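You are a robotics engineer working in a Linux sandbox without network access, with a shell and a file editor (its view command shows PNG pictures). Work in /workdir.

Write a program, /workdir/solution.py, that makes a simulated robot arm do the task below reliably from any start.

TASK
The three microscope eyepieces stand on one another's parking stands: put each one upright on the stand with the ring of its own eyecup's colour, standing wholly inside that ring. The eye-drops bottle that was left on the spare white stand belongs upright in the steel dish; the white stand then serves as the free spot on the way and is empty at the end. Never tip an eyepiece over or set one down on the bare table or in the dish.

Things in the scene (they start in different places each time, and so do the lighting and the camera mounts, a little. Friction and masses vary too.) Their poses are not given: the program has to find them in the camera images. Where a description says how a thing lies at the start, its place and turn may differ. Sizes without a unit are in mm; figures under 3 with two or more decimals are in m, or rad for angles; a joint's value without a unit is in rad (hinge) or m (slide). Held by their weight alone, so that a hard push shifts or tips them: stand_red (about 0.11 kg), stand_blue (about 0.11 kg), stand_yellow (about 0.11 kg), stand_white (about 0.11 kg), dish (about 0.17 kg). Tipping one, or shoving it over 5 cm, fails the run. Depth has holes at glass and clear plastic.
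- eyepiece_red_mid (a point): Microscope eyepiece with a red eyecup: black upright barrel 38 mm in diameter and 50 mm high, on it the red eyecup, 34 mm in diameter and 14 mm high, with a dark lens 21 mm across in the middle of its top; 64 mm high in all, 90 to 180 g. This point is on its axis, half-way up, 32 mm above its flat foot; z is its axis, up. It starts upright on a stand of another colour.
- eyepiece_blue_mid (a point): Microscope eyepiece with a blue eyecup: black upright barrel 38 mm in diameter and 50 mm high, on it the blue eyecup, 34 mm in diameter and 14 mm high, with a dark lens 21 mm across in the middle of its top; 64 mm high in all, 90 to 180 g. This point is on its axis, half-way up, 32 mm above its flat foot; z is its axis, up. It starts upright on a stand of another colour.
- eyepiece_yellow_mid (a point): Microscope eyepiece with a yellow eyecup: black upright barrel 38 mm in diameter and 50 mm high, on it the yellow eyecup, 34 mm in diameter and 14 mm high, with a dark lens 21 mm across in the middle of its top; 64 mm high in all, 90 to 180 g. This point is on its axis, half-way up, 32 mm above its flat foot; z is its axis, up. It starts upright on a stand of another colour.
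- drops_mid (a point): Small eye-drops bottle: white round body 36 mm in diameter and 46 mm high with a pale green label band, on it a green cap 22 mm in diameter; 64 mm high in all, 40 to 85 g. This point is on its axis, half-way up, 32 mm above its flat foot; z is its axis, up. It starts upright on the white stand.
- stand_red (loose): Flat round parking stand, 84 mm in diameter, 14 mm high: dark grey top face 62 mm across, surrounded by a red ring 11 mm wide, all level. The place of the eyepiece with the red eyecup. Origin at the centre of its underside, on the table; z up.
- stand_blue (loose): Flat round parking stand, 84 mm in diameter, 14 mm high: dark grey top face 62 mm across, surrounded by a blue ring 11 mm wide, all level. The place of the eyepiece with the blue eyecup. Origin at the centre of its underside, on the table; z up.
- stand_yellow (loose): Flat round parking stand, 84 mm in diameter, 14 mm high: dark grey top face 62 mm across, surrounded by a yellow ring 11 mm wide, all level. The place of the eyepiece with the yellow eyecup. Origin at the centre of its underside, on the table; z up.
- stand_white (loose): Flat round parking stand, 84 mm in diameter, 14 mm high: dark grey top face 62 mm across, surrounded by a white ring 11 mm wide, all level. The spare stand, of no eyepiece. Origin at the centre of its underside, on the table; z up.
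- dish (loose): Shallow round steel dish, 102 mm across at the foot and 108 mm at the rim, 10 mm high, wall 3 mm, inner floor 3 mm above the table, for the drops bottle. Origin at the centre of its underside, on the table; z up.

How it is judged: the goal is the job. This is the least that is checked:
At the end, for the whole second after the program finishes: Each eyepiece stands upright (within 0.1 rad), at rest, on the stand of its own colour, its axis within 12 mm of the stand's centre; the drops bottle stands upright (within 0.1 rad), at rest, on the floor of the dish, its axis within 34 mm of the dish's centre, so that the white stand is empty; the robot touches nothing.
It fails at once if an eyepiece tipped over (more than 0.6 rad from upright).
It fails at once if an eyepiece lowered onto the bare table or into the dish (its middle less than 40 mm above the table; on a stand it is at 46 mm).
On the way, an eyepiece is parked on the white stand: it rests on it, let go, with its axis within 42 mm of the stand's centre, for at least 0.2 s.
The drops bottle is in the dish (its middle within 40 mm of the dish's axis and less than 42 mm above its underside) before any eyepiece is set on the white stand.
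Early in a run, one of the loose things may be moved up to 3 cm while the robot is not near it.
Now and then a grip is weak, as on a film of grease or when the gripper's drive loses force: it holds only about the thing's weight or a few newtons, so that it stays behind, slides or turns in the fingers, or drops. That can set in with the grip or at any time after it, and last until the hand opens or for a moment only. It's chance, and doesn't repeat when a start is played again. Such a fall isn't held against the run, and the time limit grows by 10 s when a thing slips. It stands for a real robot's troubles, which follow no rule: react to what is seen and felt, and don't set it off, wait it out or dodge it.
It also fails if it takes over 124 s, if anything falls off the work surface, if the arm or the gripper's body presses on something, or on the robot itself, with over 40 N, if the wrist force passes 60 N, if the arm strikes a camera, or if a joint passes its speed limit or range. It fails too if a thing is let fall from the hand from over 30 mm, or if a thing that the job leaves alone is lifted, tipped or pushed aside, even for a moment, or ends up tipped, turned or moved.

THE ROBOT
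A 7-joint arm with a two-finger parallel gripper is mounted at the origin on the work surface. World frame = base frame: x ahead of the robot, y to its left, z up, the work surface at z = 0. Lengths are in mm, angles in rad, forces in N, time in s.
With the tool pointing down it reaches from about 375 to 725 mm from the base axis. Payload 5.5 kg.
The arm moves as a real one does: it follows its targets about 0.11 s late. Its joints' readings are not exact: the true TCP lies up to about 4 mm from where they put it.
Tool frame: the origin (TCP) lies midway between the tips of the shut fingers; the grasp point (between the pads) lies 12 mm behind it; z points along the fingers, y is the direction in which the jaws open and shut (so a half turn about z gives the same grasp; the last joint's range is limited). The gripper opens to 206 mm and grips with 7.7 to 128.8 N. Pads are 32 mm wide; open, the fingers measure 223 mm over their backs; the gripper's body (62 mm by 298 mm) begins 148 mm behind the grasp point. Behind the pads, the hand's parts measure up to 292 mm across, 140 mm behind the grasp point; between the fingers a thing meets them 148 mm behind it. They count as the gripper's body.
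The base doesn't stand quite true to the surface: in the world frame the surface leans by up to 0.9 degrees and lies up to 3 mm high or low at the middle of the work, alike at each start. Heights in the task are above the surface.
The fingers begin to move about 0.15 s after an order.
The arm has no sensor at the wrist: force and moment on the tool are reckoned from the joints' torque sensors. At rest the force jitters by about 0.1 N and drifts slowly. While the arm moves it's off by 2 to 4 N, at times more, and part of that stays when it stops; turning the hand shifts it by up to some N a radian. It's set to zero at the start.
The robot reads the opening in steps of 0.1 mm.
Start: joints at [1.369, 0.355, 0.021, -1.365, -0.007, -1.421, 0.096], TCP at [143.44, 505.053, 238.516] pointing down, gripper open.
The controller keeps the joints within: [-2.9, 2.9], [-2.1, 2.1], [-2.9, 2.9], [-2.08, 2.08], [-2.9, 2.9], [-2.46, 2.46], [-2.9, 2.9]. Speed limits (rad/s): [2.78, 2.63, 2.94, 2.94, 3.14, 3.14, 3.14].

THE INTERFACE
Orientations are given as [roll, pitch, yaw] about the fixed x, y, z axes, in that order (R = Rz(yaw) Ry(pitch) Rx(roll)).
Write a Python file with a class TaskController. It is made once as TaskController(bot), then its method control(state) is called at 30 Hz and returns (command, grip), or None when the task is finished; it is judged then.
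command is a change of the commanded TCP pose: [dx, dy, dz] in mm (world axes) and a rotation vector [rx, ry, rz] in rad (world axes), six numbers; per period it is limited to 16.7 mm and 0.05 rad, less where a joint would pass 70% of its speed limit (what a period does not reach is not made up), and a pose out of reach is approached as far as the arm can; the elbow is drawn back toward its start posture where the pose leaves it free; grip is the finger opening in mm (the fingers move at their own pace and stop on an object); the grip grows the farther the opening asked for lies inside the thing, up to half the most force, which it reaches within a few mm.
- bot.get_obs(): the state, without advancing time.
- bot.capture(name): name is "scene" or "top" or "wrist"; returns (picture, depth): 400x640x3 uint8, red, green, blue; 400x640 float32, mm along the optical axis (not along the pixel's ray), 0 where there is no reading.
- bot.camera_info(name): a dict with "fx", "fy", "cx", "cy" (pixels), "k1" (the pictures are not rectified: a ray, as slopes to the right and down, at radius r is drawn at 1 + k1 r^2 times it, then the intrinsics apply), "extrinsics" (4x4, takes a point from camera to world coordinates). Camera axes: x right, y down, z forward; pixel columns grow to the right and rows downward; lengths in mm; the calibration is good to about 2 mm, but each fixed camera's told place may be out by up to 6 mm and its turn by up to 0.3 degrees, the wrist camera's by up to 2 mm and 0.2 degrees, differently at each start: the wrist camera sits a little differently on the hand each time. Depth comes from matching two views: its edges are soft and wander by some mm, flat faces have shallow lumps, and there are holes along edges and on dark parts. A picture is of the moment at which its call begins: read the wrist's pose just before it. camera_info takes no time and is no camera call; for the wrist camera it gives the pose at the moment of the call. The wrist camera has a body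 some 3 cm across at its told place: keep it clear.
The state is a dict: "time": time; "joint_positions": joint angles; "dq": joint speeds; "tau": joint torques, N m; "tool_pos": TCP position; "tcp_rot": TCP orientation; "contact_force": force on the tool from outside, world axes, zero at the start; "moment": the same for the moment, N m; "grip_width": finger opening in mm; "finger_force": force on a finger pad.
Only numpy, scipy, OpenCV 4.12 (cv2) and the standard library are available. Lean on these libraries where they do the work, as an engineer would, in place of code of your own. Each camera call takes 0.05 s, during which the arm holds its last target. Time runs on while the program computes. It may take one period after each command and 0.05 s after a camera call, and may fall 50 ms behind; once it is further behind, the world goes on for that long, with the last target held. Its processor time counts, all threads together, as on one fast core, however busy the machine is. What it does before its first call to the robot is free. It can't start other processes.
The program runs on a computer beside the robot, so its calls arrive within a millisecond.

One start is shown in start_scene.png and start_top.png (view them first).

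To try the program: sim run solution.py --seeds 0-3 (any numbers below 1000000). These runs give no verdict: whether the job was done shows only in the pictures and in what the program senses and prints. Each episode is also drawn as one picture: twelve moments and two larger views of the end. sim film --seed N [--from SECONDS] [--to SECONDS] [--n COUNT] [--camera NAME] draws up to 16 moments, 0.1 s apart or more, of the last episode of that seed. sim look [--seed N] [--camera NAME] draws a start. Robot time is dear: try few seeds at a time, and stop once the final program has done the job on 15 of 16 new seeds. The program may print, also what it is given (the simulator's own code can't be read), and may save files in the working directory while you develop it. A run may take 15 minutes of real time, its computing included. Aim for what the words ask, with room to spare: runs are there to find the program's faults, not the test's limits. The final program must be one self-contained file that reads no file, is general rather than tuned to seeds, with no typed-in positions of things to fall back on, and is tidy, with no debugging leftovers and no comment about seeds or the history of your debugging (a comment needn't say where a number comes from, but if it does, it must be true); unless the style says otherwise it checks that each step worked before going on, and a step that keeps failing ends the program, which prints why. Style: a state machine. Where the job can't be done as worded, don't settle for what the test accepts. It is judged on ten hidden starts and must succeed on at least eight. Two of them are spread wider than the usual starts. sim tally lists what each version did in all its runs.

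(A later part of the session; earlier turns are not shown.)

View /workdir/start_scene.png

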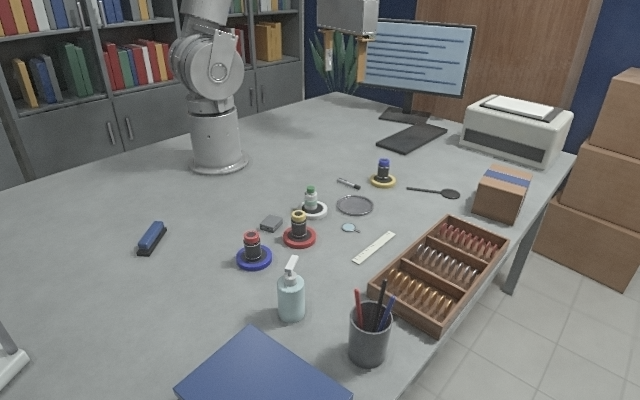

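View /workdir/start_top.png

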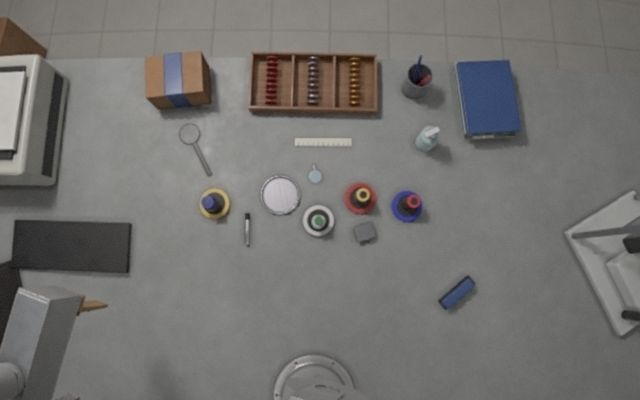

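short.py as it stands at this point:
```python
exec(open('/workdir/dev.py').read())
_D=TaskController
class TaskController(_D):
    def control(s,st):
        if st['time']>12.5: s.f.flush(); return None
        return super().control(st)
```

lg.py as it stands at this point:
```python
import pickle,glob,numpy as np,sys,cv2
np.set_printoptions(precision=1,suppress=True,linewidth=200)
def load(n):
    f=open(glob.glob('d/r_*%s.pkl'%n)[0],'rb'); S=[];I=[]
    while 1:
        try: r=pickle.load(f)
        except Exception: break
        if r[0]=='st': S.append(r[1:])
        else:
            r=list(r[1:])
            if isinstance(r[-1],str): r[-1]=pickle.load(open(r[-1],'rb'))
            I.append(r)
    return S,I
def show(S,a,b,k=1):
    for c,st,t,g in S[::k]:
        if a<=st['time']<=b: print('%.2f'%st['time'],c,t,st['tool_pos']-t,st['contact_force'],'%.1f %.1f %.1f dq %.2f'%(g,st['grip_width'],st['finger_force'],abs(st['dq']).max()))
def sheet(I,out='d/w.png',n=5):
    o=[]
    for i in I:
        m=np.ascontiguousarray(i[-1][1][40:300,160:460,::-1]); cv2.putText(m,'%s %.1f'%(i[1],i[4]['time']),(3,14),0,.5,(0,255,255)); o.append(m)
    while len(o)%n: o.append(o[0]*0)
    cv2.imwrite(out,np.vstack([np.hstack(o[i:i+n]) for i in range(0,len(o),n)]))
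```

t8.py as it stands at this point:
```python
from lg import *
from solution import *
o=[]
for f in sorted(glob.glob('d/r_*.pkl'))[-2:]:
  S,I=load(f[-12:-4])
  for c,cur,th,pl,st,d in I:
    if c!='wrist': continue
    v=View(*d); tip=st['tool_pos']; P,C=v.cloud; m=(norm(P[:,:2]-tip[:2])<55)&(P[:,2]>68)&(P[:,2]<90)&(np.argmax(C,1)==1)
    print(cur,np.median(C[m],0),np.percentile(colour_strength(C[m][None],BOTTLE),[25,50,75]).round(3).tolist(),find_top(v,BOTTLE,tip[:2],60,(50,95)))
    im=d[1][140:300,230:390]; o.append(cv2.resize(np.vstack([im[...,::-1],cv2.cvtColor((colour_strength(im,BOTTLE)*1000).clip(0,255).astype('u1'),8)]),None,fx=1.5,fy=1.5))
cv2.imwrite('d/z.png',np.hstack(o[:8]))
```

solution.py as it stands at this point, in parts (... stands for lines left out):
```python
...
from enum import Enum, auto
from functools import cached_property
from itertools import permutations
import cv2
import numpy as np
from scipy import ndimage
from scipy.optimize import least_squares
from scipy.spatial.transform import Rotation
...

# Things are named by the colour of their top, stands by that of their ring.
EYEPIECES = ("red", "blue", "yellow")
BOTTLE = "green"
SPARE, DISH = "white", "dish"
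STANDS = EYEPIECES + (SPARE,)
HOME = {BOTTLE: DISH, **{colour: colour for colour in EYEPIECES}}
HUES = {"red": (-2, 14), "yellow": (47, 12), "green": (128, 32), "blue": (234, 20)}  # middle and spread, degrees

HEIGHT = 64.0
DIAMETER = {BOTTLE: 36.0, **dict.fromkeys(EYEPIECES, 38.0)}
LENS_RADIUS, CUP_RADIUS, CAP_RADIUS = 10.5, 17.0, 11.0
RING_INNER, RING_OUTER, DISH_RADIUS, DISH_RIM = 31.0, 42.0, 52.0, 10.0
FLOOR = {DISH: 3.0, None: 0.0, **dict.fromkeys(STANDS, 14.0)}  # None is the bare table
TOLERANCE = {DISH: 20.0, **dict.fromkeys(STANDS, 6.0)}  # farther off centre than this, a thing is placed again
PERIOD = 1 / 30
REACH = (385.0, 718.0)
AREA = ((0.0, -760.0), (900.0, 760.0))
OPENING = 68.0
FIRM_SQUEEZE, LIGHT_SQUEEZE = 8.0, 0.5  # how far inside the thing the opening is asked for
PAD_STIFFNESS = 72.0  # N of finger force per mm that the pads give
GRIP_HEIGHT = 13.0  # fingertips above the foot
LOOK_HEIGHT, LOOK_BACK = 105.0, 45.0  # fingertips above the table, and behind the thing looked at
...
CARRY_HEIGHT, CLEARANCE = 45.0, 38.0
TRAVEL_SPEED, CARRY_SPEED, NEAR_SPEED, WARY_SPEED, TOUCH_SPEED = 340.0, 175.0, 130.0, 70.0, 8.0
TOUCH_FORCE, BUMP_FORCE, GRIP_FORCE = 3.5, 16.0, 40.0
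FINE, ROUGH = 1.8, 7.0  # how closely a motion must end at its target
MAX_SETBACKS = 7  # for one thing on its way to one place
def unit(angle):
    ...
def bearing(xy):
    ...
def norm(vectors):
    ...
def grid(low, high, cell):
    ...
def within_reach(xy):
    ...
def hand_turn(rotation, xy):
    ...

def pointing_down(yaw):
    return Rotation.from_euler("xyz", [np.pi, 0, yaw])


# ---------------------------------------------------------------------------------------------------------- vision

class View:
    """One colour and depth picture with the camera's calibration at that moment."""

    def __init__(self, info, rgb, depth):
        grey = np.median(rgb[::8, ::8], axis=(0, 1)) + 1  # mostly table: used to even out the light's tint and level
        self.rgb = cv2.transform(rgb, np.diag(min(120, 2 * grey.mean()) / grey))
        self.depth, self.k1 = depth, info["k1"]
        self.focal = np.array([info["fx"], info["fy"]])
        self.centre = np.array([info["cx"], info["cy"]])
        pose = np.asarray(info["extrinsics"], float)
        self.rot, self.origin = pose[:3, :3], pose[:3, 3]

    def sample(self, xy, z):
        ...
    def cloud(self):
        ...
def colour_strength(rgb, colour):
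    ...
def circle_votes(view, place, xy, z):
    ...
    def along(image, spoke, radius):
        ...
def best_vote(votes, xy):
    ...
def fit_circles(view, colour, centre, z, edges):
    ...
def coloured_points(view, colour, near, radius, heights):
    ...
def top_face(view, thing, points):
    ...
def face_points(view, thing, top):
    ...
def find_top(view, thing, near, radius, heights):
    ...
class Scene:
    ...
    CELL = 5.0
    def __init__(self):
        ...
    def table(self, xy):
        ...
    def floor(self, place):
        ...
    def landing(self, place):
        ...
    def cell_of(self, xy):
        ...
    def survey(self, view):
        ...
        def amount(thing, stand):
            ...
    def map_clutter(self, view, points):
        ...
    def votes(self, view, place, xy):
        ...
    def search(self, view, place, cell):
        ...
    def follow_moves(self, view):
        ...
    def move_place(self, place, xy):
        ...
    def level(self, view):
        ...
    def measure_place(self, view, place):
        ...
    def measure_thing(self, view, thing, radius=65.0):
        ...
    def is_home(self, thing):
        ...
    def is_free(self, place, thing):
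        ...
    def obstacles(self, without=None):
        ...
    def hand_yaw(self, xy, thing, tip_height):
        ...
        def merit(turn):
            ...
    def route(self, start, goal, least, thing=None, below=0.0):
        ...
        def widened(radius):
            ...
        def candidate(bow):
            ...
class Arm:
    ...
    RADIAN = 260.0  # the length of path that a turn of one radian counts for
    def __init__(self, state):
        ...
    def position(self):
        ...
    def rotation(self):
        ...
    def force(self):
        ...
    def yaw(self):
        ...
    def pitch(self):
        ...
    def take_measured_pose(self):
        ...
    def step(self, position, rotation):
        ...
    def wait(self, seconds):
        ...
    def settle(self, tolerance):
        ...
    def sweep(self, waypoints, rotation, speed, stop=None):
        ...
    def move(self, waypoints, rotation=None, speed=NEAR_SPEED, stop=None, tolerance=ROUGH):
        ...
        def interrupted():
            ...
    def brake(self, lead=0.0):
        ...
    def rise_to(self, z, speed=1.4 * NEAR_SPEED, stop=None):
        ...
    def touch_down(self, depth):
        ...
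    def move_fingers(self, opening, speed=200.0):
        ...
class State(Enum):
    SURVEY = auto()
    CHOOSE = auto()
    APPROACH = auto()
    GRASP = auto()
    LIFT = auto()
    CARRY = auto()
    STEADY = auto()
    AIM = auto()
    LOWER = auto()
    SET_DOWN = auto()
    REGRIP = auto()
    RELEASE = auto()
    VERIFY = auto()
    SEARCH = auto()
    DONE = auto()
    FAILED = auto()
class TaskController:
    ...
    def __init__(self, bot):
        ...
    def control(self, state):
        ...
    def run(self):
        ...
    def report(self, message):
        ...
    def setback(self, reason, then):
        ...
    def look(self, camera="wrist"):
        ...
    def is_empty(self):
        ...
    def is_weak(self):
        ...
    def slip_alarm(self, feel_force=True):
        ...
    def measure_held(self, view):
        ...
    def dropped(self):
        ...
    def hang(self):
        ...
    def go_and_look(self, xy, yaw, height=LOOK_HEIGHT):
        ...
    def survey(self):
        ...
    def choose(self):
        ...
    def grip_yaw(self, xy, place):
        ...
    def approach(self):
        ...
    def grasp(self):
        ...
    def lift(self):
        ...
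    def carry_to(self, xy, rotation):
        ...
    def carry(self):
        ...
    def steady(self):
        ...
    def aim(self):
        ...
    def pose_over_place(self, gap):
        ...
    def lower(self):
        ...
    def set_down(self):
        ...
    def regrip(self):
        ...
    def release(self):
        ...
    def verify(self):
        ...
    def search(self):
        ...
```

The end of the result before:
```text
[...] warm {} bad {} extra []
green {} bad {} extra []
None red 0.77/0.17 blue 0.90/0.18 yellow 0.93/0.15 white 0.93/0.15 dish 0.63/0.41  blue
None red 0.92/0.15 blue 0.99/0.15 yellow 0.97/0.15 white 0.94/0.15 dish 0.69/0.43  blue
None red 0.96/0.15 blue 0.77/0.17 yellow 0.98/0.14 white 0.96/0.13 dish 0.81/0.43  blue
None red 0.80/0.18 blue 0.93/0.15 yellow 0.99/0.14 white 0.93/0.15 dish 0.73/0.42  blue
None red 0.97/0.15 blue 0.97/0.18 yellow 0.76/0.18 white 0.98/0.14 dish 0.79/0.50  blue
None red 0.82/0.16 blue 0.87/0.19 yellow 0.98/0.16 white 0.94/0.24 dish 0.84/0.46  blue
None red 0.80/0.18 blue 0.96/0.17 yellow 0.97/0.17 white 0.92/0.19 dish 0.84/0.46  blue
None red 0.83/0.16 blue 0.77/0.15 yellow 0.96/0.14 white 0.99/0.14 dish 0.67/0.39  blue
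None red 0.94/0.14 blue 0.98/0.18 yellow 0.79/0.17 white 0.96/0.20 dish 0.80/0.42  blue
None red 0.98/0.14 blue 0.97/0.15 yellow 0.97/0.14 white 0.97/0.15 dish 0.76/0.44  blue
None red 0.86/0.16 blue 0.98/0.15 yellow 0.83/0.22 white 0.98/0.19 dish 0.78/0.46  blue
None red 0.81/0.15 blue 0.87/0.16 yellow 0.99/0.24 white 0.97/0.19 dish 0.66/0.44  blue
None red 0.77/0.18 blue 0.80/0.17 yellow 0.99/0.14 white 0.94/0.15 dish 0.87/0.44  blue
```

```bash
cd /workdir; md5sum solution.py; (sim run solution.py --seeds 106; sim run solution.py --seeds 104; sim run solution.py --seeds 200-207) | grep -v -e '->' -e printed -e drawn
```

```text
83e8c6ff94a42ff2aa73118b603b24fe  solution.py
seed 106: ran (63.32 s, 0.38 s of it while the program computed)
  peaks (forces smoothed over 0.04 s; joint_speed as a share of its limit): {'wrist_N': 22.29, 'joint_speed': 0.3}
      12.4 s  green stands on dish, 3.5 mm off centre
      23.4 s  blue stands on white, 1.2 mm off centre
      31.9 s  stopped short of yellow with yellow still in the hand
      36.2 s  yellow stands on yellow, 0.8 mm off centre
      46.3 s  red stands on red, 0.9 mm off centre
      51.6 s  the grip on blue is weak
      61.9 s  blue stands on blue, 0.8 mm off centre
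      62.0 s  done: the bottle is in the dish and each eyepiece on its own stand
1 run
seed 104: ran (66.64 s, 0.38 s of it while the program computed)
  peaks (forces smoothed over 0.04 s; joint_speed as a share of its limit): {'wrist_N': 21.73, 'joint_speed': 0.32}
      16.1 s  green stands on dish, 4.3 mm off centre
      27.4 s  yellow stands on white, 0.6 mm off centre
      38.6 s  red stands on red, 0.3 mm off centre
      50.9 s  blue stands on blue, 0.6 mm off centre
      59.3 s  stopped short of yellow with yellow still in the hand
      65.2 s  yellow stands on yellow, 1.6 mm off centre
      65.3 s  done: the bottle is in the dish and each eyepiece on its own stand
1 run
seed 200: ran (68.98 s, 0.35 s of it while the program computed)
  peaks (forces smoothed over 0.04 s; joint_speed as a share of its limit): {'wrist_N': 20.13, 'joint_speed': 0.39}
      14.0 s  green stands on dish, 3.4 mm off centre
      26.7 s  yellow stands on white, 2.2 mm off centre
      40.5 s  red stands on red, 1.1 mm off centre
      53.0 s  blue stands on blue, 0.5 mm off centre
      67.5 s  yellow stands on yellow, 0.7 mm off centre
      67.6 s  done: the bottle is in the dish and each eyepiece on its own stand
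seed 201: ran (90.67 s, 0.36 s of it while the program computed)
  peaks (forces smoothed over 0.04 s; joint_speed as a share of its limit): {'wrist_N': 14.49, 'joint_speed': 0.39}
      13.8 s  green stands on dish, 0.8 mm off centre
      25.1 s  blue stands on white, 1.9 mm off centre
      32.6 s  lost sight of yellow between the fingers
      34.3 s  yellow stands on red, not on yellow
      40.4 s  lost sight of yellow between the fingers
      43.8 s  yellow does not stand where expected
      53.8 s  lost sight of yellow between the fingers
      66.4 s  lost sight of yellow between the fingers
      76.8 s  yellow is not squarely between the fingers
      89.4 s  giving up after 8 setbacks: lost sight of yellow between the fingers
seed 202: ran (62.84 s, 0.38 s of it while the program computed)
  peaks (forces smoothed over 0.04 s; joint_speed as a share of its limit): {'wrist_N': 21.81, 'joint_speed': 0.33}
      14.5 s  green stands on dish, 1.3 mm off centre
      26.1 s  red stands on white, 0.5 mm off centre
      36.7 s  blue stands on blue, 0.8 mm off centre
      47.2 s  yellow stands on yellow, 1.1 mm off centre
      61.4 s  red stands on red, 1.0 mm off centre
      61.5 s  done: the bottle is in the dish and each eyepiece on its own stand
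seed 203: ran (62.43 s, 0.36 s of it while the program computed)
  peaks (forces smoothed over 0.04 s; joint_speed as a share of its limit): {'wrist_N': 20.22, 'joint_speed': 0.24}
      12.7 s  green stands on dish, 5.5 mm off centre
      23.4 s  blue stands on white, 0.7 mm off centre
      36.1 s  yellow stands on yellow, 1.6 mm off centre
      47.6 s  red stands on red, 0.6 mm off centre
      61.0 s  blue stands on blue, 0.8 mm off centre
      61.1 s  done: the bottle is in the dish and each eyepiece on its own stand
seed 204: ran (66.59 s, 0.36 s of it while the program computed)
  peaks (forces smoothed over 0.04 s; joint_speed as a share of its limit): {'wrist_N': 21.65, 'joint_speed': 0.33}
      16.0 s  green stands on dish, 2.7 mm off centre
      27.0 s  red stands on white, 0.9 mm off centre
      39.2 s  blue stands on blue, 0.6 mm off centre
      51.3 s  yellow stands on yellow, 0.9 mm off centre
      65.2 s  red stands on red, 1.9 mm off centre
      65.2 s  done: the bottle is in the dish and each eyepiece on its own stand
seed 205: ran (70.61 s, 0.38 s of it while the program computed)
  peaks (forces smoothed over 0.04 s; joint_speed as a share of its limit): {'wrist_N': 23.58, 'joint_speed': 0.32}
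       7.6 s  green is not held well (it slid 0 mm) and stayed behind
      19.0 s  green stands on dish, 2.2 mm off centre
      31.5 s  blue stands on white, 0.6 mm off centre
      43.8 s  yellow stands on yellow, 1.8 mm off centre
      48.5 s  red is not held well (it slid 0 mm) and stayed behind
      56.8 s  red stands on red, 0.8 mm off centre
      69.2 s  blue stands on blue, 1.3 mm off centre
      69.3 s  done: the bottle is in the dish and each eyepiece on its own stand
seed 206: ran (67.27 s, 0.37 s of it while the program computed)
  peaks (forces smoothed over 0.04 s; joint_speed as a share of its limit): {'wrist_N': 20.12, 'joint_speed': 0.3}
      15.3 s  green stands on dish, 1.4 mm off centre
      25.8 s  yellow stands on white, 0.7 mm off centre
      38.5 s  red stands on red, 0.5 mm off centre
      51.3 s  blue stands on blue, 2.1 mm off centre
      65.8 s  yellow stands on yellow, 1.4 mm off centre
      65.9 s  done: the bottle is in the dish and each eyepiece on its own stand
seed 207: ran (65.3 s, 0.3 s of it while the program computed)
  peaks (forces smoothed over 0.04 s; joint_speed as a share of its limit): {'wrist_N': 21.53, 'joint_speed': 0.36}
      15.0 s  green stands on dish, 1.4 mm off centre
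      26.0 s  yellow stands on white, 1.0 mm off centre
      39.9 s  red stands on red, 1.0 mm off centre
      50.7 s  blue stands on blue, 1.5 mm off centre
      63.9 s  yellow stands on yellow, 0.7 mm off centre
      64.0 s  done: the bottle is in the dish and each eyepiece on its own stand
8 run
```

```bash
cd /workdir; sed -i 's/>12.5/>46/' short.py; sim run short.py --seeds 201; cat > t8.py <<'E'
from lg import *
from solution import *
o=[]
for f in sorted(glob.glob('d/r_*.pkl'))[-1:]:
  S,I=load(f[-12:-4])
  for c,cur,th,pl,st,d in I:
    if c!='wrist' or th!='yellow': continue
    v=View(*d); tip=st['tool_pos']; P,C=v.cloud; m=(norm(P[:,:2]-tip[:2])<65)&(P[:,2]>68)&(P[:,2]<tip[2]+60)&(C[:,1].astype(int)-C[:,2]>20)
    h=cv2.cvtColor(C[m][None].astype('f4')/255,cv2.COLOR_RGB2HSV)[0]
    print(cur,np.median(d[1][::8,::8],axis=(0,1)),np.median(C[m],0),np.percentile(h[:,0],[25,50,75]),find_top(v,th,tip[:2],65,(50,tip[2]+69)))
    im=v.rgb[140:300,230:390]; o.append(cv2.resize(np.vstack([d[1][140:300,230:390,::-1],cv2.cvtColor((colour_strength(im,th)*700).clip(0,255).astype('u1'),8)]),None,fx=1.5,fy=1.5))
cv2.imwrite('d/z.png',np.hstack(o[:8]))
E
python3 t8.py
```

View /workdir/d/z.png

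```text
seed 201: ran (47.31 s, 0.38 s of it while the program computed)
  peaks (forces smoothed over 0.04 s; joint_speed as a share of its limit): {'wrist_N': 17.26, 'joint_speed': 0.3}
  printed:
    d/r_1799226445809209203.pkl
       0.5 s  green: white -> dish
      13.9 s  green stands on dish, 1.5 mm off centre
      14.0 s  blue: yellow -> white
      25.1 s  blue stands on white, 1.6 mm off centre
      25.2 s  yellow: red -> yellow
      30.6 s  yellow is not squarely between the fingers
      33.6 s  yellow: red -> yellow
      34.0 s  yellow does not stand where expected
      34.5 s  yellow: red -> yellow
      38.4 s  yellow is not squarely between the fingers
      41.5 s  yellow: red -> yellow
seed 201 drawn, picture: /workdir/pics/film_64_201.png
1 run
APPROACH [114.  97.  89.] [149. 152. 115.] [62.6 65.5 70.3] [695.   23.7  77. ]
GRASP [110.  92.  83.] [190.5 200.5 151. ] [64.3 67.5 72.4] [698.4  22.6  77. ]
VERIFY [111.  91.  83.] [226. 240. 179.] [71.4 74.5 80. ] None
SEARCH [116.  98.  87.] [196. 205. 160.] [68.8 72.  79.2] [695.3  23.8  77. ]
APPROACH [116.  97.  86.] [196. 207. 160.] [72.  76.4 83.3] None
SEARCH [116.  98.  88.] [194. 202. 156.] [68.4 72.3 78.5] [695.   23.8  77. ]
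APPROACH [115.5  98.   88. ] [196. 202. 155.] [67.3 70.7 76.9] [694.8  22.2  77.1]
GRASP [110.  93.  83.] [187. 194. 150.] [61.5 65.2 69.8] None
VERIFY [111.  91.  83.] [226. 240. 180.] [72.  75.  81.1] None
SEARCH [114.  97.  87.] [197. 204. 156.] [67.2 71.3 76.6] [696.2  22.2  77. ]
APPROACH [114.  98.  87.] [198.  202.  157.5] [65.  68.6 73.3] [696.3  22.6  77. ]
GRASP [110.  93.  83.] [189.  194.  146.5] [61.6 65.5 69.9] [697.2  21.4  77.4]
```

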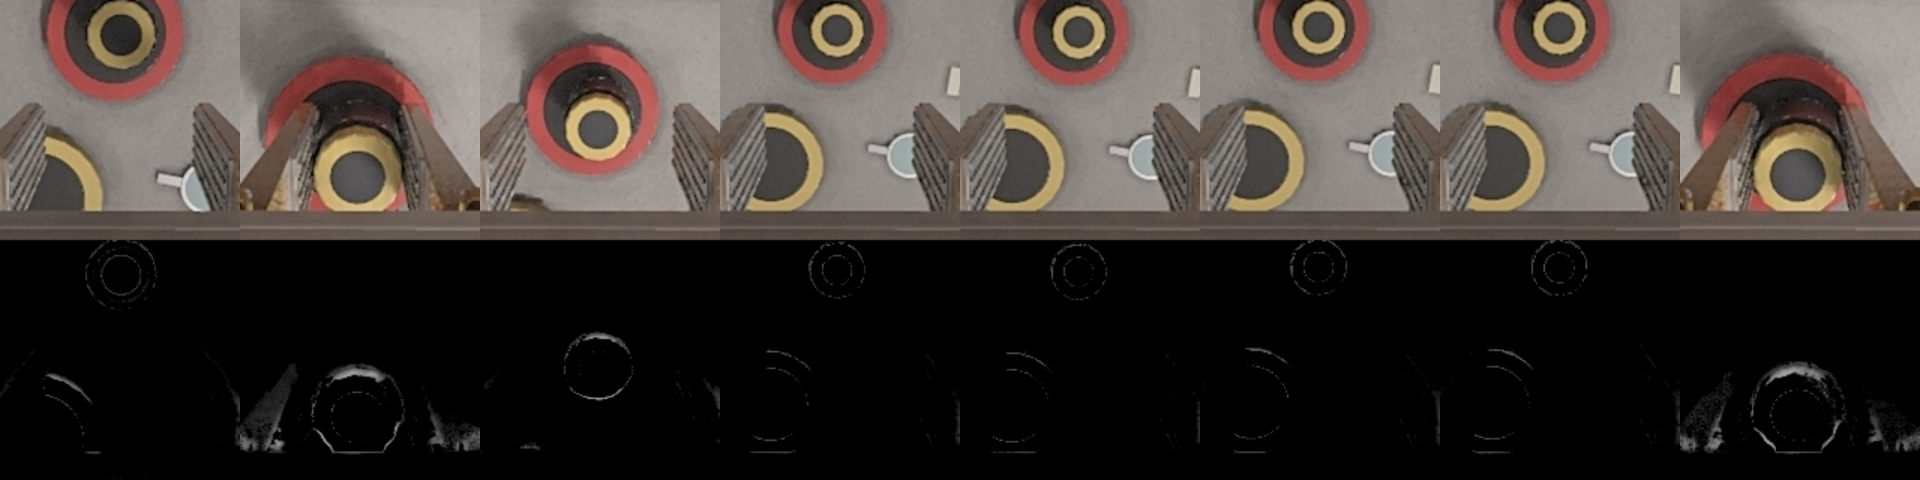

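```bash
cd /workdir; python3 - <<'E'
s=open('solution.py').read()
def rep(a,b):
    global s
    assert s.count(a)==1,(a,s.count(a)); s=s.replace(a,b)
rep('''        grey = np.median(rgb[::8, ::8], axis=(0, 1)) + 1  # mostly table: used to even out the light's tint and level
        self.rgb = cv2.transform(rgb, np.diag(min(120, 2 * grey.mean()) / grey))
        self.depth, self.k1 = depth, info["k1"]
''','''        self.rgb, self.depth, self.k1 = balanced(rgb), depth, info["k1"]
''')
rep('''class View:''','''def balanced(rgb):
    """Evens out the light's level and slight tint, going by the nearly grey pixels, which are mostly table."""
    pixels = rgb[::8, ::8].reshape(-1, 3).astype(float)
    greys = pixels[np.ptp(pixels, axis=1) < 0.12 * pixels.max(1)]
    if len(greys) < 200:
        return rgb
    grey = np.median(greys, axis=0)
    return cv2.transform(rgb, np.diag(np.clip(120 / grey.mean(), 0.8, 2) * np.clip(grey.mean() / grey, 0.96, 1.04)))


class View:''')
rep('"yellow": (47, 12)','"yellow": (49, 14)')
open('solution.py','w').write(s)
E
python3 t8.py; python3 t9.py; cat > t10.py <<'E'
from lg import *
from solution import *
H={k:[] for k in HOME}
for f in sorted(glob.glob('d/r_*.pkl')):
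  for c,cur,th,pl,st,d in load(f[-12:-4])[1]:
    if c!='wrist': continue
    v=View(*d); tip=st['tool_pos']; t=find_top(v,th,tip[:2],90,(50,tip[2]+69))
    if t is None: continue
    rgb,_=v.sample((t[:2]+unit(np.linspace(0,6.2,30))*(6 if th==BOTTLE else 13.7))[None],t[2])
    h=cv2.cvtColor(rgb.astype('f4')/255,cv2.COLOR_RGB2HSV)[0]; H[th].append([np.median((h[:,0]-HUES[th][0]+180)%360-180),100*np.median(h[:,1]*h[:,2])])
for k,h in H.items(): print(k,HUES[k],len(h),'hue offset/chroma min',np.min(h,0),'max',np.max(h,0))
E
python3 t10.py
```

```text
APPROACH [114.  97.  89.] [123.  113.5  80. ] [45.3 45.7 46.3] [693.  23.  77.]
GRASP [110.  92.  83.] [143.  130.5  90. ] [43.6 44.7 45.4] [693.4  23.   77.1]
VERIFY [111.  91.  83.] [165. 150. 106.] [43.8 45.  45.7] [693.6  23.4  77.2]
SEARCH [116.  98.  87.] [166. 154. 110.] [46.  46.3 46.8] [692.9  23.4  77.1]
APPROACH [116.  97.  86.] [167.  154.  109.5] [45.8 46.3 46.8] [692.9  23.3  77.1]
SEARCH [116.  98.  88.] [167. 153. 110.] [44.4 45.  45.4] [692.9  23.5  77. ]
APPROACH [115.5  98.   88. ] [168. 153. 109.] [44.7 45.  45.7] [693.   23.1  77.1]
GRASP [110.  93.  83.] [140. 128.  89.] [44.  45.3 46. ] [693.4  21.2  77.2]
VERIFY [111.  91.  83.] [164. 150. 107.] [44.2 45.2 45.8] [694.8  22.3  77.2]
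SEARCH [114.  97.  87.] [166.  152.  109.5] [44.6 45.  45.5] [694.2  21.8  77.1]
APPROACH [114.  98.  87.] [166.  152.  108.5] [44.7 45.3 45.7] [693.9  21.9  76.9]
GRASP [110.  93.  83.] [142. 128.  89.] [43.3 44.4 45. ] [694.7  21.9  77.5]
218 missing [('VERIFY', 'yellow', 1, 43), ('VERIFY', 'yellow', 2, 40)]
old {('GRASP', 'green'): 2, ('VERIFY', 'green'): 1} bad {} extra []
pale {} bad {} extra []
dim {} bad {} extra []
both {} bad {} extra []
bright {('VERIFY', 'yellow'): 1} bad {} extra []
warm {('APPROACH', 'green'): 9, ('GRASP', 'green'): 7, ('LIFT', 'green'): 5, ('VERIFY', 'green'): 7, ('AIM', 'green'): 3, ('LOWER', 'green'): 1} bad {('GRASP', 'green', 0, 14): 2.4, ('LOWER', 'green', 0, 18): 2.0, ('GRASP', 'green', 1, 3): 1.7, ('LIFT', 'green', 1, 5): 1.8, ('LOWER', 'green', 1, 7): 1.8, ('VERIFY', 'green', 1, 8): 2.6, ('GRASP', 'green', 2, 11): 1.9, ('APPROACH', 'green', 5, 2): 2.8, ('AIM', 'green', 5, 6): 2.0, ('LOWER', 'green', 5, 7): 1.8} extra []
green {} bad {} extra []
green (128, 32) 50 hue offset/chroma min [-4.7  5.5] max [ 5.3 23.5]
red (-2, 14) 25 hue offset/chroma min [ 0.9 19.2] max [ 3.9 41.6]
blue (234, 20) 30 hue offset/chroma min [ 0.7 18.6] max [ 2.8 39. ]
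yellow (49, 14) 37 hue offset/chroma min [-4.7 20.4] max [-1.  32.2]
```

```bash
cd /workdir; sed -i 's/"green": (128, 32)/"green": (124, 40)/' solution.py; python3 t9.py | cut -c1-200; md5sum solution.py; (sim run solution.py --seeds 201; sim run solution.py --seeds 300-307) | grep -v -e '->' -e printed -e drawn
```

```text
218 missing [('VERIFY', 'yellow', 1, 43), ('VERIFY', 'yellow', 2, 40)]
old {('GRASP', 'green'): 2, ('VERIFY', 'green'): 1} bad {} extra []
pale {} bad {} extra []
dim {} bad {('APPROACH', 'green', 3, 7): 1.6} extra []
both {} bad {} extra []
bright {('VERIFY', 'yellow'): 1} bad {('APPROACH', 'green', 3, 7): 1.6} extra []
warm {('AIM', 'green'): 1, ('LOWER', 'green'): 1, ('VERIFY', 'green'): 4, ('APPROACH', 'green'): 5, ('GRASP', 'green'): 4} bad {('APPROACH', 'green', 0, 2): 1.8, ('GRASP', 'green', 0, 3): 1.6, ('LIFT'
green {} bad {('APPROACH', 'green', 3, 7): 2.0} extra []
e26f12569ad8c64ee5f42d562189b81e  solution.py
seed 201: ran (69.14 s, 0.38 s of it while the program computed)
  peaks (forces smoothed over 0.04 s; joint_speed as a share of its limit): {'wrist_N': 17.94, 'joint_speed': 0.22}
      13.9 s  green stands on dish, 1.9 mm off centre
      25.1 s  blue stands on white, 1.7 mm off centre
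      30.8 s  yellow is not held well (it slid 0 mm) and stayed behind
      38.9 s  yellow stands on yellow, 0.8 mm off centre
      53.1 s  red stands on red, 1.2 mm off centre
      67.7 s  blue stands on blue, 1.4 mm off centre
      67.8 s  done: the bottle is in the dish and each eyepiece on its own stand
1 run
seed 300: ran (69.5 s, 0.37 s of it while the program computed)
  peaks (forces smoothed over 0.04 s; joint_speed as a share of its limit): {'wrist_N': 22.08, 'joint_speed': 0.34}
       7.7 s  green is not held well (it slid 0 mm) and stayed behind
      17.1 s  green stands on dish, 3.1 mm off centre
      30.2 s  red stands on white, 0.1 mm off centre
      42.7 s  blue stands on blue, 0.7 mm off centre
      54.3 s  yellow stands on yellow, 1.3 mm off centre
      68.1 s  red stands on red, 1.0 mm off centre
      68.2 s  done: the bottle is in the dish and each eyepiece on its own stand
seed 301: ran (63.06 s, 0.38 s of it while the program computed)
  peaks (forces smoothed over 0.04 s; joint_speed as a share of its limit): {'wrist_N': 21.49, 'joint_speed': 0.25}
      14.2 s  green stands on dish, 2.7 mm off centre
      24.4 s  blue stands on white, 0.7 mm off centre
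      38.3 s  yellow stands on yellow, 1.6 mm off centre
      49.3 s  red stands on red, 0.2 mm off centre
      61.6 s  blue stands on blue, 0.5 mm off centre
      61.7 s  done: the bottle is in the dish and each eyepiece on its own stand
seed 302: ran (62.87 s, 0.38 s of it while the program computed)
  peaks (forces smoothed over 0.04 s; joint_speed as a share of its limit): {'wrist_N': 20.93, 'joint_speed': 0.3}
      13.7 s  green stands on dish, 2.9 mm off centre
      24.1 s  blue stands on white, 0.6 mm off centre
      35.3 s  yellow stands on yellow, 0.4 mm off centre
      48.9 s  red stands on red, 1.4 mm off centre
      61.4 s  blue stands on blue, 0.4 mm off centre
      61.5 s  done: the bottle is in the dish and each eyepiece on its own stand
seed 303: ran (68.13 s, 0.38 s of it while the program computed)
  peaks (forces smoothed over 0.04 s; joint_speed as a share of its limit): {'wrist_N': 19.29, 'joint_speed': 0.31}
      14.8 s  green stands on dish, 0.6 mm off centre
      25.5 s  blue stands on white, 0.8 mm off centre
      38.7 s  yellow stands on yellow, 1.3 mm off centre
      52.3 s  red stands on red, 0.8 mm off centre
      57.6 s  blue is not held well (it slid 0 mm) and stayed behind
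      66.7 s  blue stands on blue, 1.1 mm off centre
      66.8 s  done: the bottle is in the dish and each eyepiece on its own stand
seed 304: ran (65.51 s, 0.38 s of it while the program computed)
  peaks (forces smoothed over 0.04 s; joint_speed as a share of its limit): {'wrist_N': 22.96, 'joint_speed': 0.31}
      14.7 s  green stands on dish, 2.9 mm off centre
      25.5 s  blue stands on white, 1.1 mm off centre
      30.3 s  yellow is not held well (it slid 0 mm) and stayed behind
      39.5 s  yellow stands on yellow, 1.6 mm off centre
      51.4 s  red stands on red, 0.9 mm off centre
      64.1 s  blue stands on blue, 2.2 mm off centre
      64.2 s  done: the bottle is in the dish and each eyepiece on its own stand
seed 305: ran (64.95 s, 0.35 s of it while the program computed)
  peaks (forces smoothed over 0.04 s; joint_speed as a share of its limit): {'wrist_N': 18.38, 'joint_speed': 0.3}
      14.0 s  green stands on dish, 1.1 mm off centre
      26.2 s  red stands on white, 0.7 mm off centre
      37.3 s  blue stands on blue, 0.7 mm off centre
      51.4 s  yellow stands on yellow, 1.2 mm off centre
      63.5 s  red stands on red, 1.0 mm off centre
      63.6 s  done: the bottle is in the dish and each eyepiece on its own stand
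seed 306: ran (66.4 s, 0.35 s of it while the program computed)
  peaks (forces smoothed over 0.04 s; joint_speed as a share of its limit): {'wrist_N': 19.27, 'joint_speed': 0.33}
      15.8 s  green stands on dish, 0.9 mm off centre
      26.5 s  blue stands on white, 0.9 mm off centre
      31.4 s  yellow is not held well (it slid 0 mm) and stayed behind
      42.1 s  yellow stands on yellow, 0.5 mm off centre
      53.7 s  red stands on red, 1.2 mm off centre
      65.0 s  blue stands on blue, 0.8 mm off centre
      65.0 s  done: the bottle is in the dish and each eyepiece on its own stand
seed 307: ran (65.14 s, 0.38 s of it while the program computed)
  peaks (forces smoothed over 0.04 s; joint_speed as a share of its limit): {'wrist_N': 17.42, 'joint_speed': 0.3}
      12.9 s  green stands on dish, 4.1 mm off centre
      23.6 s  yellow stands on white, 0.9 mm off centre
      36.4 s  red stands on red, 1.3 mm off centre
      41.4 s  blue is not held well (it slid 0 mm) and stayed behind
      49.9 s  blue stands on blue, 0.5 mm off centre
      63.7 s  yellow stands on yellow, 2.0 mm off centre
      63.8 s  done: the bottle is in the dish and each eyepiece on its own stand
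8 run
```

```bash
cd /workdir; sim run solution.py --seeds 308-315 | grep -v -e '->' -e printed; sim tally | tail -8
```

```text
seed 308: ran (66.69 s, 0.36 s of it while the program computed)
  peaks (forces smoothed over 0.04 s; joint_speed as a share of its limit): {'wrist_N': 19.95, 'joint_speed': 0.36}
      13.7 s  green stands on dish, 2.8 mm off centre
      18.1 s  red is not held well (it slid 0 mm) and stayed behind
      27.1 s  red stands on white, 0.7 mm off centre
      40.1 s  blue stands on blue, 0.6 mm off centre
      51.2 s  yellow stands on yellow, 0.8 mm off centre
      65.3 s  red stands on red, 1.9 mm off centre
      65.3 s  done: the bottle is in the dish and each eyepiece on its own stand
seed 309: ran (70.95 s, 0.37 s of it while the program computed)
  peaks (forces smoothed over 0.04 s; joint_speed as a share of its limit): {'wrist_N': 18.93, 'joint_speed': 0.34}
      16.8 s  green stands on dish, 1.6 mm off centre
      28.3 s  blue stands on white, 0.4 mm off centre
      41.8 s  yellow stands on yellow, 0.6 mm off centre
      46.9 s  red is not held well (it slid 0 mm) and stayed behind
      50.9 s  stopped short of red with red still in the hand
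      56.5 s  red stands on red, 1.2 mm off centre
      69.5 s  blue stands on blue, 1.3 mm off centre
      69.6 s  done: the bottle is in the dish and each eyepiece on its own stand
seed 310: ran (70.54 s, 0.38 s of it while the program computed)
  peaks (forces smoothed over 0.04 s; joint_speed as a share of its limit): {'wrist_N': 21.71, 'joint_speed': 0.3}
      13.0 s  green stands on dish, 2.1 mm off centre
      17.7 s  yellow is not held well (it slid 0 mm) and stayed behind
      26.5 s  yellow stands on white, 0.8 mm off centre
      40.8 s  red stands on red, 1.4 mm off centre
      49.0 s  stopped short of blue with blue still in the hand
      54.2 s  blue stands on blue, 1.0 mm off centre
      59.4 s  yellow is not held well (it slid 0 mm) and stayed behind
      69.1 s  yellow stands on yellow, 1.6 mm off centre
      69.2 s  done: the bottle is in the dish and each eyepiece on its own stand
seed 311: ran (66.21 s, 0.38 s of it while the program computed)
  peaks (forces smoothed over 0.04 s; joint_speed as a share of its limit): {'wrist_N': 21.64, 'joint_speed': 0.37}
      12.9 s  green stands on dish, 2.8 mm off centre
      24.6 s  yellow stands on white, 2.1 mm off centre
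      37.3 s  red stands on red, 1.1 mm off centre
      41.9 s  blue is not held well (it slid 0 mm) and stayed behind
      52.6 s  blue stands on blue, 1.8 mm off centre
      64.8 s  yellow stands on yellow, 0.8 mm off centre
      64.9 s  done: the bottle is in the dish and each eyepiece on its own stand
seed 312: ran (70.72 s, 0.38 s of it while the program computed)
  peaks (forces smoothed over 0.04 s; joint_speed as a share of its limit): {'wrist_N': 18.89, 'joint_speed': 0.34}
      17.2 s  green stands on dish, 3.3 mm off centre
      28.7 s  blue stands on white, 0.7 mm off centre
      42.2 s  yellow stands on yellow, 0.9 mm off centre
      52.9 s  red stands on red, 1.2 mm off centre
      58.4 s  blue is not held well (it slid 0 mm) and stayed behind
      69.3 s  blue stands on blue, 2.1 mm off centre
      69.4 s  done: the bottle is in the dish and each eyepiece on its own stand
seed 313: ran (68.79 s, 0.38 s of it while the program computed)
  peaks (forces smoothed over 0.04 s; joint_speed as a share of its limit): {'wrist_N': 19.03, 'joint_speed': 0.36}
      15.5 s  green stands on dish, 1.8 mm off centre
      27.3 s  blue stands on white, 1.3 mm off centre
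      38.7 s  yellow stands on yellow, 1.2 mm off centre
      43.8 s  red is not held well (it slid 0 mm) and stayed behind
      54.8 s  red stands on red, 0.8 mm off centre
      67.4 s  blue stands on blue, 1.2 mm off centre
      67.4 s  done: the bottle is in the dish and each eyepiece on its own stand
seed 314: ran (62.78 s, 0.38 s of it while the program computed)
  peaks (forces smoothed over 0.04 s; joint_speed as a share of its limit): {'wrist_N': 17.53, 'joint_speed': 0.29}
      14.0 s  green stands on dish, 2.8 mm off centre
      25.5 s  blue stands on white, 1.0 mm off centre
      36.4 s  yellow stands on yellow, 0.8 mm off centre
      49.8 s  red stands on red, 0.7 mm off centre
      61.3 s  blue stands on blue, 1.2 mm off centre
      61.4 s  done: the bottle is in the dish and each eyepiece on its own stand
seed 315: ran (61.1 s, 0.37 s of it while the program computed)
  peaks (forces smoothed over 0.04 s; joint_speed as a share of its limit): {'wrist_N': 21.25, 'joint_speed': 0.24}
      12.2 s  green stands on dish, 1.6 mm off centre
      22.9 s  red stands on white, 1.2 mm off centre
      34.5 s  blue stands on blue, 1.2 mm off centre
      45.9 s  yellow stands on yellow, 0.8 mm off centre
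      59.7 s  red stands on red, 1.1 mm off centre
      59.8 s  done: the bottle is in the dish and each eyepiece on its own stand
seed 308 drawn, picture: /workdir/pics/film_81_308.png
seed 309 drawn, picture: /workdir/pics/film_81_309.png
seed 310 drawn, picture: /workdir/pics/film_81_310.png
seed 311 drawn, picture: /workdir/pics/film_81_311.png
seed 312 drawn, picture: /workdir/pics/film_81_312.png
seed 313 drawn, picture: /workdir/pics/film_81_313.png
seed 314 drawn, picture: /workdir/pics/film_81_314.png
seed 315 drawn, picture: /workdir/pics/film_81_315.png
8 run
version 6, dev.py: 8 runs, on seeds 10-17; peak wrist force 24 N, highest fall 0 mm, largest shift of a thing to be left alone 0 mm
version 7, inj.py: 4 runs, on seeds 20-23; peak wrist force 26 N, highest fall 51 mm, largest shift of a thing to be left alone 26 mm
version 8, inj.py: 11 runs, on seeds 20-23; peak wrist force 25 N, highest fall 46 mm, largest shift of a thing to be left alone 16 mm
version 9, solution.py: 8 runs, on seeds 100-107; peak wrist force 25 N, highest fall 0 mm, largest shift of a thing to be left alone 0 mm
version 10, short.py: 2 runs, on seeds 104,106; peak wrist force 6 N, highest fall 0 mm, largest shift of a thing to be left alone 0 mm
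version 11, solution.py: 10 runs, on seeds 104,106,200-207; peak wrist force 24 N, highest fall 2 mm, largest shift of a thing to be left alone 0 mm
version 12, short.py: 1 runs, on seeds 201; peak wrist force 17 N, highest fall 0 mm, largest shift of a thing to be left alone 0 mm
version 13, solution.py as it stands: 17 runs, on seeds 201,300-315; peak wrist force 23 N, highest fall 0 mm, largest shift of a thing to be left alone 0 mm
```

```bash
cd /workdir; python3 - <<'E'
import cv2,glob,numpy as np
o=[]
for s in range(300,316):
    f=sorted(glob.glob(f'pics/film_*_{s}.png'))[-1]; m=cv2.imread(f)[760:1000,720:1090]; m=cv2.resize(m,None,fx=1.25,fy=1.25,interpolation=cv2.INTER_CUBIC); cv2.putText(m,str(s),(4,290),0,.6,(0,255,255),2); o.append(m)
cv2.imwrite('d/end.png',np.vstack([np.hstack(o[i:i+4]) for i in range(0,16,4)]))
E
sim tally | head -7; grep -n -i -E "seed|debug|open\(|pickle" solution.py; awk 'length>120' solution.py; md5sum solution.py; sed -n 1,50p solution.py
```

View /workdir/d/end.png

```text
versions 1-1: 8 runs
version 2, probe2.py: 2 runs, on seeds 0-1; peak wrist force 63 N, highest fall 0 mm, largest shift of a thing to be left alone 0 mm
version 3, dev.py: 2 runs, on seeds 0-1; peak wrist force 53 N, highest fall 0 mm, largest shift of a thing to be left alone 0 mm
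version 4, dev.py: 4 runs, on seeds 0-3; peak wrist force 20 N, highest fall 0 mm, largest shift of a thing to be left alone 0 mm
version 5, inj.py: 4 runs, on seeds 4-7; peak wrist force 22 N, highest fall 44 mm, largest shift of a thing to be left alone 0 mm
version 6, dev.py: 8 runs, on seeds 10-17; peak wrist force 24 N, highest fall 0 mm, largest shift of a thing to be left alone 0 mm
version 7, inj.py: 4 runs, on seeds 20-23; peak wrist force 26 N, highest fall 51 mm, largest shift of a thing to be left alone 26 mm
e26f12569ad8c64ee5f42d562189b81e  solution.py
"""Puts the drops bottle in the dish, then sorts three eyepieces onto their own stands by way of the white one.

The top camera finds the stands, the dish and the clutter; the wrist camera measures each thing from close by before it
is gripped, while it is held and after it is let go. Lengths are in mm, angles in rad, forces in N, times in s.
"""
from enum import Enum, auto
from functools import cached_property
from itertools import permutations

import cv2
import numpy as np
from scipy import ndimage
from scipy.optimize import least_squares
from scipy.spatial.transform import Rotation

cv2.setNumThreads(1)

# Things are named by the colour of their top, stands by that of their ring.
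EYEPIECES = ("red", "blue", "yellow")
BOTTLE = "green"
SPARE, DISH = "white", "dish"
STANDS = EYEPIECES + (SPARE,)
HOME = {BOTTLE: DISH, **{colour: colour for colour in EYEPIECES}}
HUES = {"red": (-2, 14), "yellow": (49, 14), "green": (124, 40), "blue": (234, 20)}  # middle and spread, degrees

HEIGHT = 64.0
DIAMETER = {BOTTLE: 36.0, **dict.fromkeys(EYEPIECES, 38.0)}
LENS_RADIUS, CUP_RADIUS, CAP_RADIUS = 10.5, 17.0, 11.0
RING_INNER, RING_OUTER, DISH_RADIUS, DISH_RIM = 31.0, 42.0, 52.0, 10.0
FLOOR = {DISH: 3.0, None: 0.0, **dict.fromkeys(STANDS, 14.0)}  # None is the bare table
TOLERANCE = {DISH: 20.0, **dict.fromkeys(STANDS, 6.0)}  # farther off centre than this, a thing is placed again

PERIOD = 1 / 30
REACH = (385.0, 718.0)
AREA = ((0.0, -760.0), (900.0, 760.0))
OPENING = 68.0
FIRM_SQUEEZE, LIGHT_SQUEEZE = 8.0, 0.5  # how far inside the thing the opening is asked for
PAD_STIFFNESS = 72.0  # N of finger force per mm that the pads give
GRIP_HEIGHT = 13.0  # fingertips above the foot
LOOK_HEIGHT, LOOK_BACK = 105.0, 45.0  # fingertips above the table, and behind the thing looked at
# The foot's height above the table, and above whatever it passes over: enough for a thing to slide the length of its
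# body without touching, yet so little that one which slides out lands between the fingers.
CARRY_HEIGHT, CLEARANCE = 45.0, 38.0
TRAVEL_SPEED, CARRY_SPEED, NEAR_SPEED, WARY_SPEED, TOUCH_SPEED = 340.0, 175.0, 130.0, 70.0, 8.0
TOUCH_FORCE, BUMP_FORCE, GRIP_FORCE = 3.5, 16.0, 40.0
FINE, ROUGH = 1.8, 7.0  # how closely a motion must end at its target
MAX_SETBACKS = 7  # for one thing on its way to one place


def unit(angle):
```

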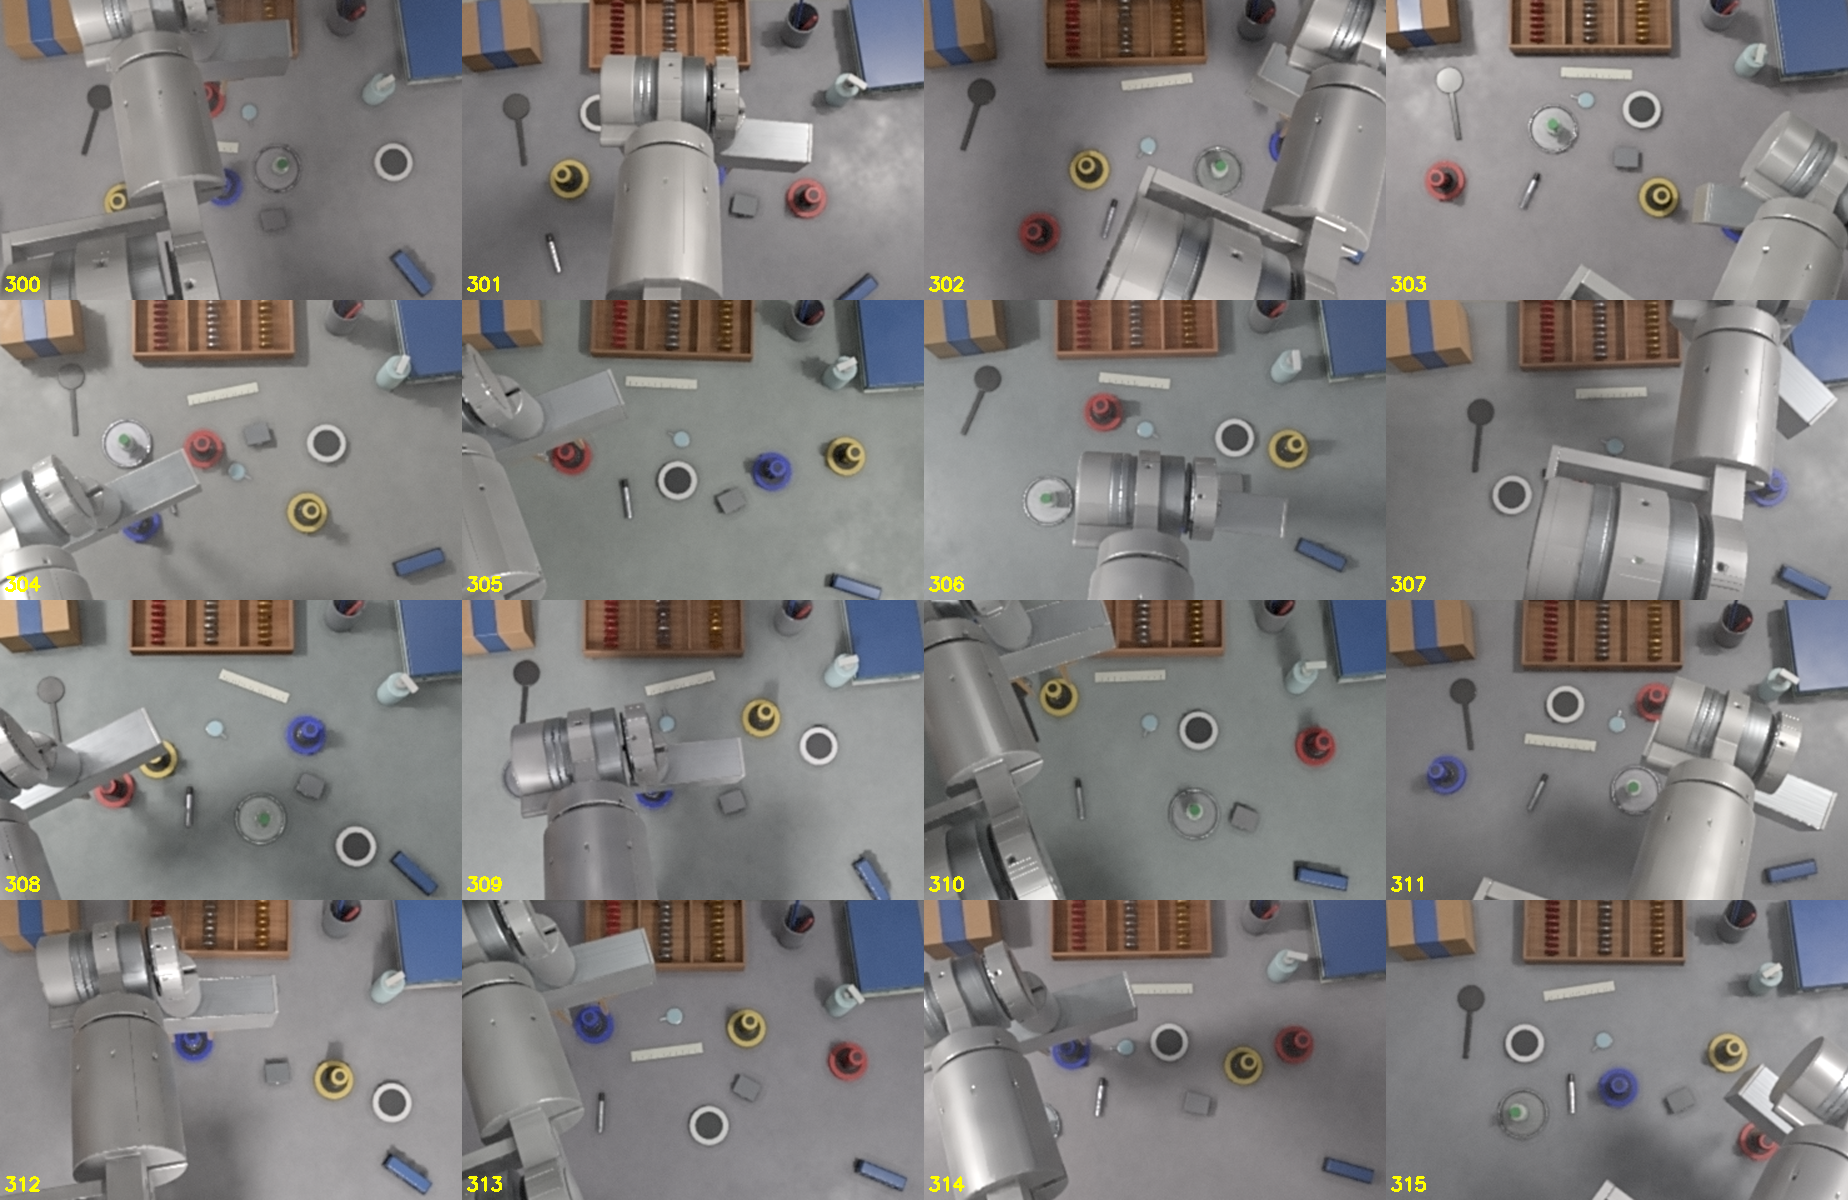

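```bash
cd /workdir; rm -rf d __pycache__ t.py t[0-9]*.py v.py v2.py v3.py vision.py probe.py probe2.py short.py an.py lg.py dev.py inj.py; ls; python3 -B -c "import solution; print('ok')"; md5sum solution.py
```

```text
pics
solution.py
start_scene.png
start_top.png
ok
e26f12569ad8c64ee5f42d562189b81e  solution.py
```

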